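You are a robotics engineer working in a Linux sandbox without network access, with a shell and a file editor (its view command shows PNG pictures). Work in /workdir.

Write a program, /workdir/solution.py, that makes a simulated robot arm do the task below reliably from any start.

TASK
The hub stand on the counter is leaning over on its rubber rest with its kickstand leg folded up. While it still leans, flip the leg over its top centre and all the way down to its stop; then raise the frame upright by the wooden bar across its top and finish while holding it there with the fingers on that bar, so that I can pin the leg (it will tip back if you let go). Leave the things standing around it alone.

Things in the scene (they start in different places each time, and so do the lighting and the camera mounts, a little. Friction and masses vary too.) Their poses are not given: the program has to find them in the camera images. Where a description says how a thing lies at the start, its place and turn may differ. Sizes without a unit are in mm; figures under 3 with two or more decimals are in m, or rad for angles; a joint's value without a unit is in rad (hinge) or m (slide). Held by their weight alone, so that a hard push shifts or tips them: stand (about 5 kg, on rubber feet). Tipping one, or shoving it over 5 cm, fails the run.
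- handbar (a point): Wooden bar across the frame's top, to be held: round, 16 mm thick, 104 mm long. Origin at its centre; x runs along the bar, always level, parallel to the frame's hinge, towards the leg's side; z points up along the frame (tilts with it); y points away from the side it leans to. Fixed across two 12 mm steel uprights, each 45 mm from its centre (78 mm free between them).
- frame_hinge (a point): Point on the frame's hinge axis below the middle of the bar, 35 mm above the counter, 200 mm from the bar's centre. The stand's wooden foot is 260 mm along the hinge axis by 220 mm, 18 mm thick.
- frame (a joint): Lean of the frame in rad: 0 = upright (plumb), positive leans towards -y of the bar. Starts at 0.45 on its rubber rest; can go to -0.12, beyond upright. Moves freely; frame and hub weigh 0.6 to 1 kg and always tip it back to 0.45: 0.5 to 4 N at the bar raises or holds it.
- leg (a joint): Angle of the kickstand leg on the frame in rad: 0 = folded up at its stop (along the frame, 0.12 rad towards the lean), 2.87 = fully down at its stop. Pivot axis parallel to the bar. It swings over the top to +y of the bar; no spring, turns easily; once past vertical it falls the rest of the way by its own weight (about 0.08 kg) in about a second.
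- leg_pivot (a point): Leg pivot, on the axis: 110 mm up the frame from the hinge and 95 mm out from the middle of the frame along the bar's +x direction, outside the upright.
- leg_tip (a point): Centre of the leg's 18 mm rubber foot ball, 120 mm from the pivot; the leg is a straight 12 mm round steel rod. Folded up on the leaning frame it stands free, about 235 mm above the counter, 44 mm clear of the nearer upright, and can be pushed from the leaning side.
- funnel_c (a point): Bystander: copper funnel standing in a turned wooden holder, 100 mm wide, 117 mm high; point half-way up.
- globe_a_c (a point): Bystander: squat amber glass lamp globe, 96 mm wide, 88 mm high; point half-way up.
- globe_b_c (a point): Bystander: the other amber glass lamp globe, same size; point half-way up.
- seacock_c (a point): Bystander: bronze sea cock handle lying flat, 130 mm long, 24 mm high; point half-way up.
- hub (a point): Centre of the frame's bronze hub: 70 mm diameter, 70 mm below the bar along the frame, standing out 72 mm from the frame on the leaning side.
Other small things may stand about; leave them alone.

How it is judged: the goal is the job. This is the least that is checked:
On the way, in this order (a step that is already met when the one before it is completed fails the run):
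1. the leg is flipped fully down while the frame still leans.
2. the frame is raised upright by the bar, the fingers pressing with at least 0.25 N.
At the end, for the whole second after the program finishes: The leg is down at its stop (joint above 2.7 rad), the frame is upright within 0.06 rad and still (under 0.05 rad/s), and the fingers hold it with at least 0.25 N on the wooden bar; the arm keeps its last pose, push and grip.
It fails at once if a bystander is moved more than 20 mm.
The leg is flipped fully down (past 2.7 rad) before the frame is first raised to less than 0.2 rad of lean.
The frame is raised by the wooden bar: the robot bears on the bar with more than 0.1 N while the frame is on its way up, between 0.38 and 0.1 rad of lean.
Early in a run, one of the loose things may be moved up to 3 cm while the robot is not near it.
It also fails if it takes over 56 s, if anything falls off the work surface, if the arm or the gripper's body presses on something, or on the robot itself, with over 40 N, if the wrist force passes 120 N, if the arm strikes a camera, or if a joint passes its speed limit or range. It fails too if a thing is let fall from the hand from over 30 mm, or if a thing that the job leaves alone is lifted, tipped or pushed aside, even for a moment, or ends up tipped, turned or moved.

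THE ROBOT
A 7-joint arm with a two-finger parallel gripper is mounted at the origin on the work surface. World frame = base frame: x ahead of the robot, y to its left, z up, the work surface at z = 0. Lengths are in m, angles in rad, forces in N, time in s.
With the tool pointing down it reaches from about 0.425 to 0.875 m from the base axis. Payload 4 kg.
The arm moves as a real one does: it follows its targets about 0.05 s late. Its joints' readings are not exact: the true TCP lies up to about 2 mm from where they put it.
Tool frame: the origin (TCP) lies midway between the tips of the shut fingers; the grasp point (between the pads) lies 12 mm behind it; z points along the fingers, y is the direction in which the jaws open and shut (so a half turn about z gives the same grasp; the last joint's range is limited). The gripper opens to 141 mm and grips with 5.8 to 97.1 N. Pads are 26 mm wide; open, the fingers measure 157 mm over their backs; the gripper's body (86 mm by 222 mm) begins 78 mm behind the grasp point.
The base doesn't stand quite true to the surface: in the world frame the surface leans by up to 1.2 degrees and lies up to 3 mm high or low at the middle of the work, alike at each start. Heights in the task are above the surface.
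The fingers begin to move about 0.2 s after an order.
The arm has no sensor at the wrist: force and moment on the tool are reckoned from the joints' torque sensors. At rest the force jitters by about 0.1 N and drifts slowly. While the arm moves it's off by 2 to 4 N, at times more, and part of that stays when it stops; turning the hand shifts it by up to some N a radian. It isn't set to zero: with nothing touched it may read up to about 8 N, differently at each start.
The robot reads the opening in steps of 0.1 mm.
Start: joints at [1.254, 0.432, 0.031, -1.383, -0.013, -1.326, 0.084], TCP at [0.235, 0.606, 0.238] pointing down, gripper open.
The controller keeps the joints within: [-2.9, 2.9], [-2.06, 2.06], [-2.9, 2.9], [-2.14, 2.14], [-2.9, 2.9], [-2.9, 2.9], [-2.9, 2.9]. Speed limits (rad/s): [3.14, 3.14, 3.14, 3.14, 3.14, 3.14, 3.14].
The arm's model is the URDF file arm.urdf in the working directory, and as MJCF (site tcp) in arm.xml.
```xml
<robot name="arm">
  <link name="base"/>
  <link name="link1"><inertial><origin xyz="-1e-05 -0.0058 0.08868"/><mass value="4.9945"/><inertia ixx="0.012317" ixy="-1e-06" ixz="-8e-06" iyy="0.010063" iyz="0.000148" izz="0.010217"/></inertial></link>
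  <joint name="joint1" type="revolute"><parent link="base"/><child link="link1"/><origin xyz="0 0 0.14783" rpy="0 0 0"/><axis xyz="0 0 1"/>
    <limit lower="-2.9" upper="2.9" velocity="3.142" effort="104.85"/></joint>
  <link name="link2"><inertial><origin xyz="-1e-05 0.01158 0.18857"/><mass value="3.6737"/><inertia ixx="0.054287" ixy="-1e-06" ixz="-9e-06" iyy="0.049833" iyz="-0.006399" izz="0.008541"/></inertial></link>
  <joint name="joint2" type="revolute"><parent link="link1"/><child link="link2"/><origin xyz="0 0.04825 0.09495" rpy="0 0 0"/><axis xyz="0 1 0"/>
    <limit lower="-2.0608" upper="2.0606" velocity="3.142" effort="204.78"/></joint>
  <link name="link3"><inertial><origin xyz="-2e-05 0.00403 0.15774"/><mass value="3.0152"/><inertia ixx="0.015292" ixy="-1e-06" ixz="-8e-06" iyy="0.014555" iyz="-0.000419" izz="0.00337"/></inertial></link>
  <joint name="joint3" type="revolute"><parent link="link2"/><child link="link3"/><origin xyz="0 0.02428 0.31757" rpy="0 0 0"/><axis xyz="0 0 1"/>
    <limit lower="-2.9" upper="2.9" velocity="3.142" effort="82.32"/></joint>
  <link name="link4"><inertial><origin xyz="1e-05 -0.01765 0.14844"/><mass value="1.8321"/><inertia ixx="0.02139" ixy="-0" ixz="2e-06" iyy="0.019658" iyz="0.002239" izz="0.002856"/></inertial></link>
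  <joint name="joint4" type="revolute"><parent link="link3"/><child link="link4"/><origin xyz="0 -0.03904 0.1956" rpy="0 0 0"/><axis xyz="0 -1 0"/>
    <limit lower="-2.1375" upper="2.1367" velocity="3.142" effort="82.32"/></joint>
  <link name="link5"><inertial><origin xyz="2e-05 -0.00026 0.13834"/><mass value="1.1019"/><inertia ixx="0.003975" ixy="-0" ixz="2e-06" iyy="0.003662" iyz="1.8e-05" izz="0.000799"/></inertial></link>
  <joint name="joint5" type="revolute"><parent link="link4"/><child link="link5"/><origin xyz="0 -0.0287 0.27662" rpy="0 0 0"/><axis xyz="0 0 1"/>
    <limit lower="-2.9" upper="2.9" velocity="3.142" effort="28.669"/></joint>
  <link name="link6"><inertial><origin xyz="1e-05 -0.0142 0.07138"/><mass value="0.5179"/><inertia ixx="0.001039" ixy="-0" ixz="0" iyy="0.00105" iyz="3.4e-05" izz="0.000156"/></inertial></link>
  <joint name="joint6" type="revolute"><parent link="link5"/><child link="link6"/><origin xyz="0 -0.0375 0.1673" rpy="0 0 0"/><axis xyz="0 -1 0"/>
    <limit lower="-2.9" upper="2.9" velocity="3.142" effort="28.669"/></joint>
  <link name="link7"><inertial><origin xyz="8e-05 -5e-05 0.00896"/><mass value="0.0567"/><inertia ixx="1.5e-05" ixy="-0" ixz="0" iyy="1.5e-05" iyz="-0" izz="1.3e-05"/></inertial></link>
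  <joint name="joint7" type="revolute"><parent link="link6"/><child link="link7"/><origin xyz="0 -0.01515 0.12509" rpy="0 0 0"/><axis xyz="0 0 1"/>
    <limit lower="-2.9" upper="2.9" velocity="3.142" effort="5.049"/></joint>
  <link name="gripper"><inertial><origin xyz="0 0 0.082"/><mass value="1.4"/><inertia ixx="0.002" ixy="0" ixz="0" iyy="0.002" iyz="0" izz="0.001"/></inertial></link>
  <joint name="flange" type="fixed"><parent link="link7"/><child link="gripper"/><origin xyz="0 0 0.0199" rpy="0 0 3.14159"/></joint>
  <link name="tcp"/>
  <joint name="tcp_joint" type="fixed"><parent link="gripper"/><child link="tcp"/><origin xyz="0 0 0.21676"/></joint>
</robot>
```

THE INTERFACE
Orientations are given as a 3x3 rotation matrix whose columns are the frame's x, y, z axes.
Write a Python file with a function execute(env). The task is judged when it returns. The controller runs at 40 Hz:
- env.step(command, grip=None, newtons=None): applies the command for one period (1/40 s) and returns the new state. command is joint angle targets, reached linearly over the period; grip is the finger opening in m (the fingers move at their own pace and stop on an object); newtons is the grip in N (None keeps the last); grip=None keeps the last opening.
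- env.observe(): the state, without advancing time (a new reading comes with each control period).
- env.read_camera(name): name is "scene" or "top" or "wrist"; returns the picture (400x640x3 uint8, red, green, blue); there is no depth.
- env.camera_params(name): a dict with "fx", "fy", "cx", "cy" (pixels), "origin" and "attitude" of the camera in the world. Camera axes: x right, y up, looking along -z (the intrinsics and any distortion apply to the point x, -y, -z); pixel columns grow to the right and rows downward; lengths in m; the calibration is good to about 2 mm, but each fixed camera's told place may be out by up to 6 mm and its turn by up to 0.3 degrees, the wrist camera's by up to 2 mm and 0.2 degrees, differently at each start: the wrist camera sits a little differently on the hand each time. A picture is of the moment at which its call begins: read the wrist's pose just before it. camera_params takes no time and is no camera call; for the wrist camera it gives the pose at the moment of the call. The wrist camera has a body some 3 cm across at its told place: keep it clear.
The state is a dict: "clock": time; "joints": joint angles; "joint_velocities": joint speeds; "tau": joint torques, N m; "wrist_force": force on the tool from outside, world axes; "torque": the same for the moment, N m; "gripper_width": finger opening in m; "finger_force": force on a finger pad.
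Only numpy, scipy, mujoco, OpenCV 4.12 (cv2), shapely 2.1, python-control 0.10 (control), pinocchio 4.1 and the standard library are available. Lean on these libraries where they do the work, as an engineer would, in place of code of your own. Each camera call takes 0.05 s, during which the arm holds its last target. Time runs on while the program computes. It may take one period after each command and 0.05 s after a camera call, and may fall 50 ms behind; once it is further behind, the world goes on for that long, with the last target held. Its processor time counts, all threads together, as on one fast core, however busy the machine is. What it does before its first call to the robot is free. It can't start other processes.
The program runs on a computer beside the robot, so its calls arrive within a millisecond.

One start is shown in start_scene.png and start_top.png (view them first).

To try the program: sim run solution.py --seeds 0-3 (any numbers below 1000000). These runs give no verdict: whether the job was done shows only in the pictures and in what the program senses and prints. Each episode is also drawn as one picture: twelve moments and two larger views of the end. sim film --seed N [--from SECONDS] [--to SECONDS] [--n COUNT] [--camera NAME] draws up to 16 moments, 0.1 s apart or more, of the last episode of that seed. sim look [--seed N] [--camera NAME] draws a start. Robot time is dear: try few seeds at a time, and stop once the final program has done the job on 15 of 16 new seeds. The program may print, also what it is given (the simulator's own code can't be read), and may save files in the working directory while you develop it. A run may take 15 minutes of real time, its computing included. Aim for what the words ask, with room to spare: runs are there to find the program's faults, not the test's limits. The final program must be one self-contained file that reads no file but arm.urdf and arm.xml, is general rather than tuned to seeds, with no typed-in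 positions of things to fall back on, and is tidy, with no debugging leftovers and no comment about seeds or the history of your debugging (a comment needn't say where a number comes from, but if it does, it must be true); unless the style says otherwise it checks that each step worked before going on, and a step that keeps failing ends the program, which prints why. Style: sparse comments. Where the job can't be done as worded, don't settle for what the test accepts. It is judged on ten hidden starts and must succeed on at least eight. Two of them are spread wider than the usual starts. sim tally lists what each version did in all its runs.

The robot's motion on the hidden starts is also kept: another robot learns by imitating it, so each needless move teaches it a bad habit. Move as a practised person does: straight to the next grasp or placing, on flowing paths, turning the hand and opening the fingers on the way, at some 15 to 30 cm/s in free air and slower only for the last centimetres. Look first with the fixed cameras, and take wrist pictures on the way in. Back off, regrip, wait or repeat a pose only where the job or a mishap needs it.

View /workdir/start_scene.png

View /workdir/start_top.png

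```bash
cd /workdir; ls -la; cat arm.xml; sim --help; nproc
```

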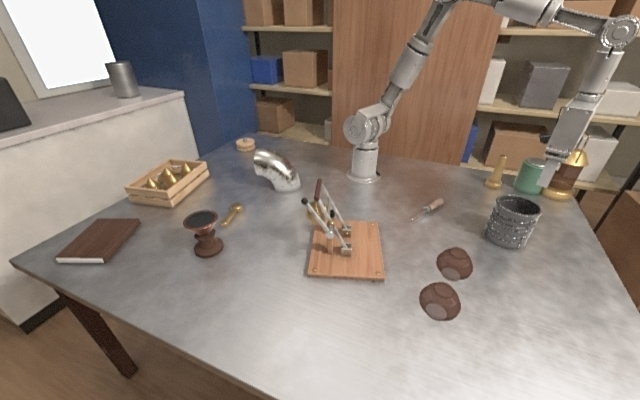

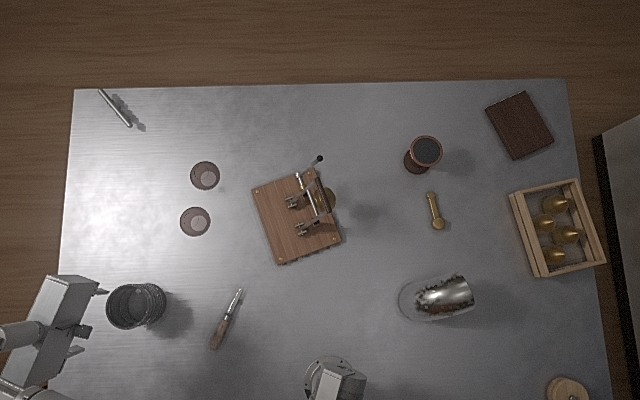

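```text
total 700
drwxr-xr-x  3 agent agent   4096 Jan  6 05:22 .
drwxr-xr-x 23 root  root    4096 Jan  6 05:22 ..
-rw-r--r--  1 agent agent   3473 Jan  1  1970 arm.urdf
-rw-r--r--  1 agent agent   2415 Jan  1  1970 arm.xml
drwxr-xr-x  2 agent agent   4096 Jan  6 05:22 pics
-rw-r--r--  1 agent agent 335523 Jan  1  1970 start_scene.png
-rw-r--r--  1 agent agent 359770 Jan  1  1970 start_top.png
<mujoco model="arm">
  <compiler angle="radian" eulerseq="XYZ"/>
  <worldbody>
    <body name="link1" pos="0 0 0.14783" euler="0 0 0">
      <joint name="joint1" axis="0 0 1" range="-2.9 2.9" armature="0.595"/>
      <inertial pos="-1e-05 -0.0058 0.08868" mass="4.9945" fullinertia="0.012317 0.010063 0.010217 -1e-06 -8e-06 0.000148"/>
      <body name="link2" pos="0 0.04825 0.09495" euler="0 0 0">
        <joint name="joint2" axis="0 1 0" range="-2.0608 2.0606" armature="1.11"/>
        <inertial pos="-1e-05 0.01158 0.18857" mass="3.6737" fullinertia="0.054287 0.049833 0.008541 -1e-06 -9e-06 -0.006399"/>
        <body name="link3" pos="0 0.02428 0.31757" euler="0 0 0">
          <joint name="joint3" axis="0 0 1" range="-2.9 2.9" armature="0.304"/>
          <inertial pos="-2e-05 0.00403 0.15774" mass="3.0152" fullinertia="0.015292 0.014555 0.00337 -1e-06 -8e-06 -0.000419"/>
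          <body name="link4" pos="0 -0.03904 0.1956" euler="0 0 0">
            <joint name="joint4" axis="0 -1 0" range="-2.1375 2.1367" armature="0.303"/>
            <inertial pos="1e-05 -0.01765 0.14844" mass="1.8321" fullinertia="0.02139 0.019658 0.002856 -0 2e-06 0.002239"/>
            <body name="link5" pos="0 -0.0287 0.27662" euler="0 0 0">
              <joint name="joint5" axis="0 0 1" range="-2.9 2.9" armature="0.0449"/>
              <inertial pos="2e-05 -0.00026 0.13834" mass="1.1019" fullinertia="0.003975 0.003662 0.000799 -0 2e-06 1.8e-05"/>
              <body name="link6" pos="0 -0.0375 0.1673" euler="0 0 0">
                <joint name="joint6" axis="0 -1 0" range="-2.9 2.9" armature="0.0439"/>
                <inertial pos="1e-05 -0.0142 0.07138" mass="0.5179" fullinertia="0.001039 0.00105 0.000156 -0 0 3.4e-05"/>
                <body name="link7" pos="0 -0.01515 0.12509" euler="0 0 0">
                  <joint name="joint7" axis="0 0 1" range="-2.9 2.9" armature="0.00638"/>
                  <inertial pos="8e-05 -5e-05 0.00896" mass="0.0567" fullinertia="1.5e-05 1.5e-05 1.3e-05 -0 0 -0"/>
                  <body name="gripper" pos="0 0 0.0199" euler="0 0 3.14159">
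                    <inertial pos="0 0 0.082" mass="1.4" diaginertia="0.002 0.002 0.001"/>
                    <site name="tcp" pos="0 0 0.21676"/>
                  </body>
                </body>
              </body>
            </body>
          </body>
        </body>
      </body>
    </body>
  </worldbody>
</mujoco>usage: sim [-h] {run,look,film,tally} ...

positional arguments:
  {run,look,film,tally}

options:
  -h, --help            show this help message and exit
4
```

```bash
cd /workdir; sim run --help; sim look --help; sim film --help; for s in 0 1 2 3 4 5; do sim look --seed $s; done; ls pics
```

```text
usage: sim run [-h] [--seeds SEEDS] [--film] program

positional arguments:
  program

options:
  -h, --help     show this help message and exit
  --seeds SEEDS
  --film
usage: sim look [-h] [--seed SEED] [--camera CAMERA]

options:
  -h, --help       show this help message and exit
  --seed SEED
  --camera CAMERA
usage: sim film [-h] [--seed SEED] [--from START] [--to STOP] [--n N]
                [--camera CAMERA]

options:
  -h, --help       show this help message and exit
  --seed SEED
  --from START
  --to STOP
  --n N
  --camera CAMERA
picture: /workdir/pics/look_1.png
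picture: /workdir/pics/look_2.png
picture: /workdir/pics/look_3.png
picture: /workdir/pics/look_4.png
picture: /workdir/pics/look_5.png
picture: /workdir/pics/look_6.png
look_1.png
look_2.png
look_3.png
look_4.png
look_5.png
look_6.png
```

```bash
cd /workdir; python -c "
import cv2,numpy as np
ims=[cv2.imread(f'pics/look_{i}.png') for i in range(1,7)]
print([i.shape for i in ims])
cv2.imwrite('/tmp/m.png',np.vstack([np.hstack(ims[i:i+2]) for i in (0,2,4)]))
a=cv2.imread('start_scene.png')[160:300,270:410];b=cv2.imread('start_top.png')[140:280,230:370]
cv2.imwrite('/tmp/z.png',cv2.resize(np.hstack([a,b]),None,fx=6,fy=6,interpolation=cv2.INTER_CUBIC))
"
```

View /tmp/m.png

View /tmp/z.png

```text
[(400, 640, 3), (400, 640, 3), (400, 640, 3), (400, 640, 3), (400, 640, 3), (400, 640, 3)]
```

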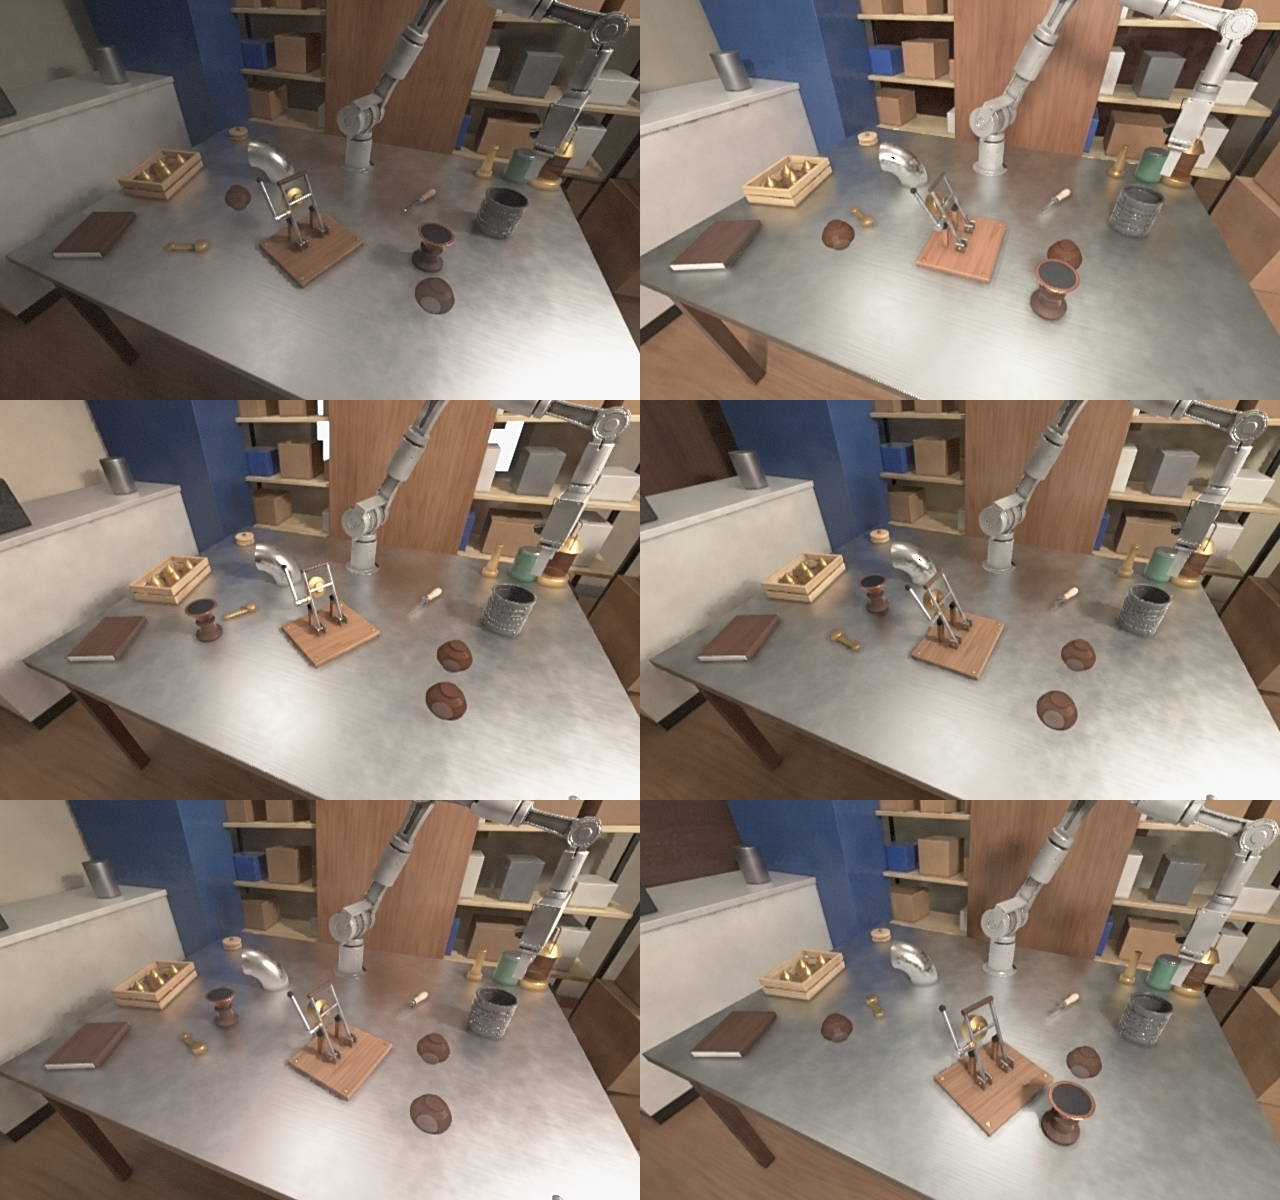

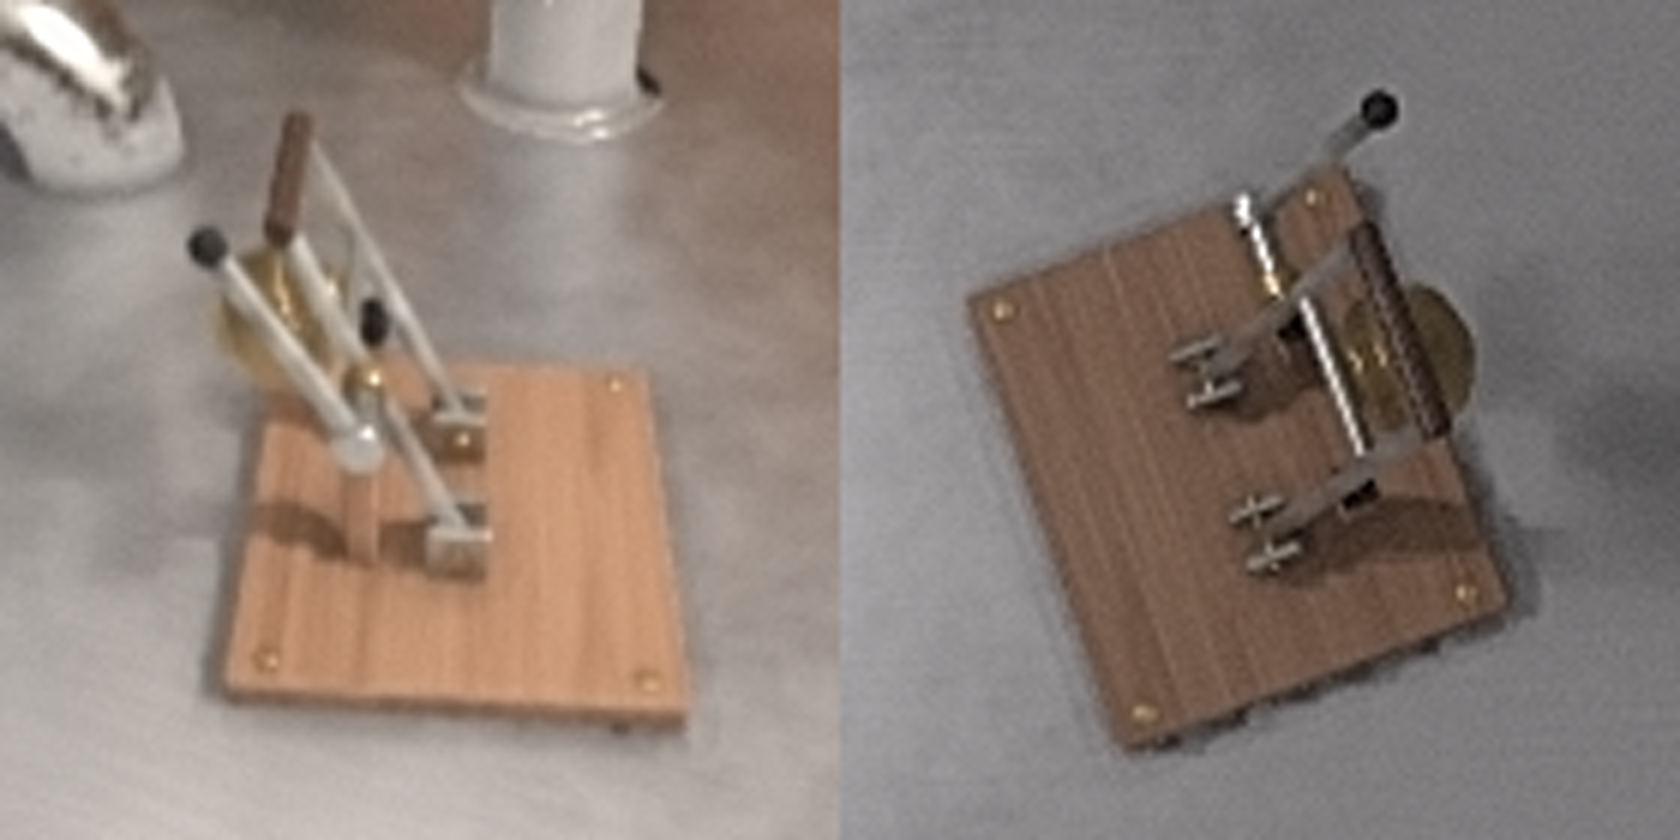

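```bash
cd /workdir; mkdir -p data; cat > cap.py <<'E'
import pickle,time,numpy as np
def execute(env):
    d={'state':env.observe()}
    for n in('top','scene','wrist'):
        d[n]=(env.read_camera(n),env.camera_params(n))
    print(d['state']); print({n:d[n][1] for n in('top','scene','wrist')})
    pickle.dump(d,open('data/c_%d.pkl'%int(d['top'][0].astype(int).sum()),'wb'))
E
time sim run cap.py --seeds 0-5; ls -ltr data pics
```

```text
seed 0: ran (1.45 s)
  peaks (forces smoothed over 0.04 s; joint_speed as a share of its limit): {'wrist_N': 1.11, 'joint_speed': 0.01}
  printed:
    {'clock': 0.0, 'joints': array([ 1.25750131,  0.43730428,  0.03413165, -1.38811393, -0.0101007 ,
           -1.323493  ,  0.0862528 ]), 'joint_velocities': array([ 0.0154022 , -0.00932089,  0.00573282,  0.00380923, -0.00188977,
            0.00215533,  0.00149892]), 'tau': array([ -0.41396688, -36.19360797,  -1.48776055,  15.15681219,
            -0.7766744 ,  -0.87545265,  -0.06953585]), 'wrist_force': array([ 2.0116862 ,  2.14049014, -3.47521985]), 'torque': array([ 0.26338612, -0.48282959, -0.14702618]), 'finger_force': 0.0, 'gripper_width': 0.140556}
    {'top': {'fx': 405.4792917919644, 'fy': 405.4792917919644, 'cx': 315.3926256914246, 'cy': 200.2451589502313, 'origin': array([0.34288215, 0.01887054, 1.28265261]), 'attitude': array([[-7.27900649e-03,  9.83584708e-01, -1.80300135e-01],
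           [-9.99973090e-01, -7.32454167e-03,  4.13218924e-04],
           [-9.14180039e-04,  1.80298291e-01,  9.83611555e-01]])}, 'scene': {'fx': 283.89066794049216, 'fy': 283.89066794049216, 'cx': 320.38622845909686, 'cy': 204.18410622523078, 'origin': array([1.17443331, 0.28424765, 0.65405414]), 'attitude': array([[-0.37634957, -0.54192311,  0.75145215],
           [ 0.92633203, -0.23448744,  0.29482981],
           [ 0.016431  ,  0.80705327,  0.59024998]])}, 'wrist': {'fx': 423.6017546343113, 'fy': 423.6017546343113, 'cx': 317.90521816138306, 'cy': 201.55579938997423, 'origin': array([0.28056705, 0.67247704, 0.42829645]), 'attitude': array([[ 0.93356366,  0.34530525,  0.09603741],
           [-0.35838873,  0.90239707,  0.23924265],
           [-0.00405214, -0.25776697,  0.96619862]])}}
seed 1: ran (1.45 s)
  peaks (forces smoothed over 0.04 s; joint_speed as a share of its limit): {'wrist_N': 1.11, 'joint_speed': 0.01}
  printed:
    {'clock': 0.0, 'joints': array([ 1.25751069,  0.43731287,  0.03411857, -1.38812327, -0.01009806,
           -1.3234682 ,  0.08623427]), 'joint_velocities': array([ 0.01562   , -0.00876775,  0.00857451,  0.00509775, -0.0017028 ,
            0.00102475,  0.00192564]), 'tau': array([ -0.45972556, -33.82320259,  -1.13390342,  16.18559031,
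            -1.13341354,   0.54035272,  -0.08490228]), 'wrist_force': array([-0.1580881 , -3.27118525, -0.92933508]), 'torque': array([-0.14104511,  0.03773806, -0.15152516]), 'finger_force': 0.0, 'gripper_width': 0.140556}
    {'top': {'fx': 405.4792917919644, 'fy': 405.4792917919644, 'cx': 315.3926256914246, 'cy': 200.2451589502313, 'origin': array([0.32572211, 0.02938559, 1.30402326]), 'attitude': array([[-0.04144498,  0.98123542, -0.18830659],
           [-0.99907579, -0.04284935, -0.00339144],
           [-0.01139661,  0.187992  ,  0.98210444]])}, 'scene': {'fx': 283.89066794049216, 'fy': 283.89066794049216, 'cx': 320.38622845909686, 'cy': 204.18410622523078, 'origin': array([1.17660012, 0.26293803, 0.61558123]), 'attitude': array([[-0.33521475, -0.53288774,  0.77695671],
           [ 0.94201063, -0.2033336 ,  0.26696709],
           [ 0.01571792,  0.82139278,  0.57014633]])}, 'wrist': {'fx': 423.6017546343113, 'fy': 423.6017546343113, 'cx': 317.90521816138306, 'cy': 201.55579938997423, 'origin': array([0.28056578, 0.67247768, 0.42829615]), 'attitude': array([[ 0.93356366,  0.34530525,  0.09603741],
           [-0.35838873,  0.90239707,  0.23924265],
           [-0.00405214, -0.25776697,  0.96619862]])}}
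seed 2: ran (1.45 s)
  peaks (forces smoothed over 0.04 s; joint_speed as a share of its limit): {'wrist_N': 1.11, 'joint_speed': 0.01}
  printed:
    {'clock': 0.0, 'joints': array([ 1.2575233 ,  0.43731319,  0.0341246 , -1.38811481, -0.01010825,
           -1.32346068,  0.08624052]), 'joint_velocities': array([ 0.01782013, -0.00817347,  0.00785896,  0.00272337, -0.00188667,
            0.00026477,  0.00146523]), 'tau': array([-1.30999170e+00, -3.58276883e+01, -2.31638426e+00,  1.61699844e+01,
           -1.57300405e+00, -1.18882213e-01, -2.41250152e-02]), 'wrist_force': array([-0.16583937, -0.23475852, -3.3098337 ]), 'torque': array([ 0.1239454 ,  0.22836824, -0.02601966]), 'finger_force': 0.0, 'gripper_width': 0.140556}
    {'top': {'fx': 405.4792917919644, 'fy': 405.4792917919644, 'cx': 315.3926256914246, 'cy': 200.2451589502313, 'origin': array([0.33723693, 0.0463267 , 1.30919151]), 'attitude': array([[ 0.01476444,  0.98285381, -0.18379442],
           [-0.99957656,  0.01911776,  0.02193634],
           [ 0.02507396,  0.18339272,  0.9827199 ]])}, 'scene': {'fx': 283.89066794049216, 'fy': 283.89066794049216, 'cx': 320.38622845909686, 'cy': 204.18410622523078, 'origin': array([1.19350714, 0.29044354, 0.63952717]), 'attitude': array([[-0.38146602, -0.53719612,  0.75226592],
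           [ 0.92432501, -0.21256707,  0.31692035],
           [-0.01034142,  0.81623255,  0.57763093]])}, 'wrist': {'fx': 423.6017546343113, 'fy': 423.6017546343113, 'cx': 317.90521816138306, 'cy': 201.55579938997423, 'origin': array([0.28056618, 0.67247699, 0.42829687]), 'attitude': array([[ 0.93356366,  0.34530525,  0.09603741],
           [-0.35838873,  0.90239707,  0.23924265],
           [-0.00405214, -0.25776697,  0.96619862]])}}
seed 3: ran (1.45 s)
  peaks (forces smoothed over 0.04 s; joint_speed as a share of its limit): {'wrist_N': 1.11, 'joint_speed': 0.01}
  printed:
    {'clock': 0.0, 'joints': array([ 1.25751421,  0.4373115 ,  0.03411524, -1.38811587, -0.01008544,
           -1.32347314,  0.08624347]), 'joint_velocities': array([ 0.01704266, -0.00787951,  0.00667242,  0.00307016, -0.00260828,
           -0.00101209,  0.00127099]), 'tau': array([ -0.52906458, -32.73651528,  -1.46998349,  13.48606572,
            -0.80890156,  -0.36548597,   0.0566454 ]), 'wrist_force': array([1.38445963, 0.81057602, 1.7233988 ]), 'torque': array([ 0.10719033, -0.132628  , -0.03785382]), 'finger_force': 0.0, 'gripper_width': 0.140556}
    {'top': {'fx': 405.4792917919644, 'fy': 405.4792917919644, 'cx': 315.3926256914246, 'cy': 200.2451589502313, 'origin': array([0.35027939, 0.02952633, 1.30984372]), 'attitude': array([[ 0.022968  ,  0.98782976, -0.15383379],
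           [-0.99969189,  0.02124473, -0.01283689],
           [-0.0094125 ,  0.15408123,  0.98801335]])}, 'scene': {'fx': 283.89066794049216, 'fy': 283.89066794049216, 'cx': 320.38622845909686, 'cy': 204.18410622523078, 'origin': array([1.19275152, 0.27499939, 0.64077269]), 'attitude': array([[-0.3677119 , -0.54125393,  0.75619584],
           [ 0.9299383 , -0.21546353,  0.2979769 ],
           [ 0.00165146,  0.81278512,  0.58256126]])}, 'wrist': {'fx': 423.6017546343113, 'fy': 423.6017546343113, 'cx': 317.90521816138306, 'cy': 201.55579938997423, 'origin': array([0.28056707, 0.6724773 , 0.42829612]), 'attitude': array([[ 0.93356366,  0.34530525,  0.09603741],
           [-0.35838873,  0.90239707,  0.23924265],
           [-0.00405214, -0.25776697,  0.96619862]])}}
seed 4: ran (1.45 s)
  peaks (forces smoothed over 0.04 s; joint_speed as a share of its limit): {'wrist_N': 1.11, 'joint_speed': 0.01}
  printed:
    {'clock': 0.0, 'joints': array([ 1.25751289,  0.43731326,  0.03412196, -1.38810836, -0.0100961 ,
           -1.32347378,  0.08622313]), 'joint_velocities': array([ 0.01646101, -0.00936546,  0.00628256,  0.00416051, -0.00203703,
           -0.00040419,  0.00126713]), 'tau': array([ -3.39854712, -34.24574839,  -3.79879066,  16.040673  ,
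            -2.4684568 ,   0.62266207,  -0.28141727]), 'wrist_force': array([-4.37117624, -1.10802809, -0.8954601 ]), 'torque': array([-0.1021008 ,  0.66543895, -0.24613705]), 'finger_force': 0.0, 'gripper_width': 0.140556}
    {'top': {'fx': 405.4792917919644, 'fy': 405.4792917919644, 'cx': 315.3926256914246, 'cy': 200.2451589502313, 'origin': array([0.32683301, 0.01627357, 1.30735892]), 'attitude': array([[ 9.15332745e-02,  9.77650787e-01, -1.89263304e-01],
           [-9.95801830e-01,  8.97477879e-02, -1.80014122e-02],
           [-6.13131854e-04,  1.90116473e-01,  9.81761351e-01]])}, 'scene': {'fx': 283.89066794049216, 'fy': 283.89066794049216, 'cx': 320.38622845909686, 'cy': 204.18410622523078, 'origin': array([1.19031787, 0.3000831 , 0.64052068]), 'attitude': array([[-0.3539211 , -0.52303768,  0.77535246],
           [ 0.93527442, -0.19904713,  0.29264653],
           [ 0.00126652,  0.82874111,  0.55963075]])}, 'wrist': {'fx': 423.6017546343113, 'fy': 423.6017546343113, 'cx': 317.90521816138306, 'cy': 201.55579938997423, 'origin': array([0.28056496, 0.67247804, 0.42829602]), 'attitude': array([[ 0.93356366,  0.34530525,  0.09603741],
           [-0.35838873,  0.90239707,  0.23924265],
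           [-0.00405214, -0.25776697,  0.96619862]])}}
seed 5: ran (1.45 s)
  peaks (forces smoothed over 0.04 s; joint_speed as a share of its limit): {'wrist_N': 1.11, 'joint_speed': 0.01}
  printed:
    {'clock': 0.0, 'joints': array([ 1.25751492,  0.43730332,  0.03411952, -1.38813017, -0.01009432,
           -1.32348556,  0.08622029]), 'joint_velocities': array([ 0.01616109, -0.01002433,  0.00741929,  0.00378601, -0.00195175,
           -0.00198437,  0.00040357]), 'tau': array([ -1.28467863, -34.45517741,  -1.85494608,  16.12442076,
            -0.85243487,   0.81883649,   0.53350701]), 'wrist_force': array([-0.22817293, -2.25640499, -0.70080662]), 'torque': array([-0.65551732, -0.06597882,  0.44241363]), 'finger_force': 0.0, 'gripper_width': 0.140556}
    {'top': {'fx': 405.4792917919644, 'fy': 405.4792917919644, 'cx': 315.3926256914246, 'cy': 200.2451589502313, 'origin': array([0.33552858, 0.04125309, 1.29495599]), 'attitude': array([[-0.01576074,  0.98420683, -0.17631937],
           [-0.9997787 , -0.01305487,  0.01649596],
           [ 0.01393361,  0.17654034,  0.98419478]])}, 'scene': {'fx': 283.89066794049216, 'fy': 283.89066794049216, 'cx': 320.38622845909686, 'cy': 204.18410622523078, 'origin': array([1.1805335 , 0.27208127, 0.63979343]), 'attitude': array([[-0.3858734 , -0.52464497,  0.7588474 ],
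           [ 0.92215363, -0.24350964,  0.30055904],
           [ 0.02709987,  0.81575162,  0.57776716]])}, 'wrist': {'fx': 423.6017546343113, 'fy': 423.6017546343113, 'cx': 317.90521816138306, 'cy': 201.55579938997423, 'origin': array([0.28056712, 0.6724766 , 0.42829698]), 'attitude': array([[ 0.93356366,  0.34530525,  0.09603741],
           [-0.35838873,  0.90239707,  0.23924265],
           [-0.00405214, -0.25776697,  0.96619862]])}}
6 run
pics:
total 2004
-rw-r--r-- 1 agent agent 331317 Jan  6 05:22 look_1.png
-rw-r--r-- 1 agent agent 341725 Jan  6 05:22 look_2.png
-rw-r--r-- 1 agent agent 341526 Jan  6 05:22 look_3.png
-rw-r--r-- 1 agent agent 340798 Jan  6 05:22 look_4.png
-rw-r--r-- 1 agent agent 340205 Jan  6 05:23 look_5.png
-rw-r--r-- 1 agent agent 343920 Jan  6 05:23 look_6.png

data:
total 13512
-rw-r--r-- 1 agent agent 2305489 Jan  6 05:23 c_72666799.pkl
-rw-r--r-- 1 agent agent 2305489 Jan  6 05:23 c_72876818.pkl
-rw-r--r-- 1 agent agent 2305489 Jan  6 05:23 c_71432277.pkl
-rw-r--r-- 1 agent agent 2305489 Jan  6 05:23 c_74108278.pkl
-rw-r--r-- 1 agent agent 2305489 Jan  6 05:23 c_68604612.pkl
-rw-r--r-- 1 agent agent 2305489 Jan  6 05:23 c_73115465.pkl

real	0m4.853s
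user	0m0.024s
sys	0m0.000s
```

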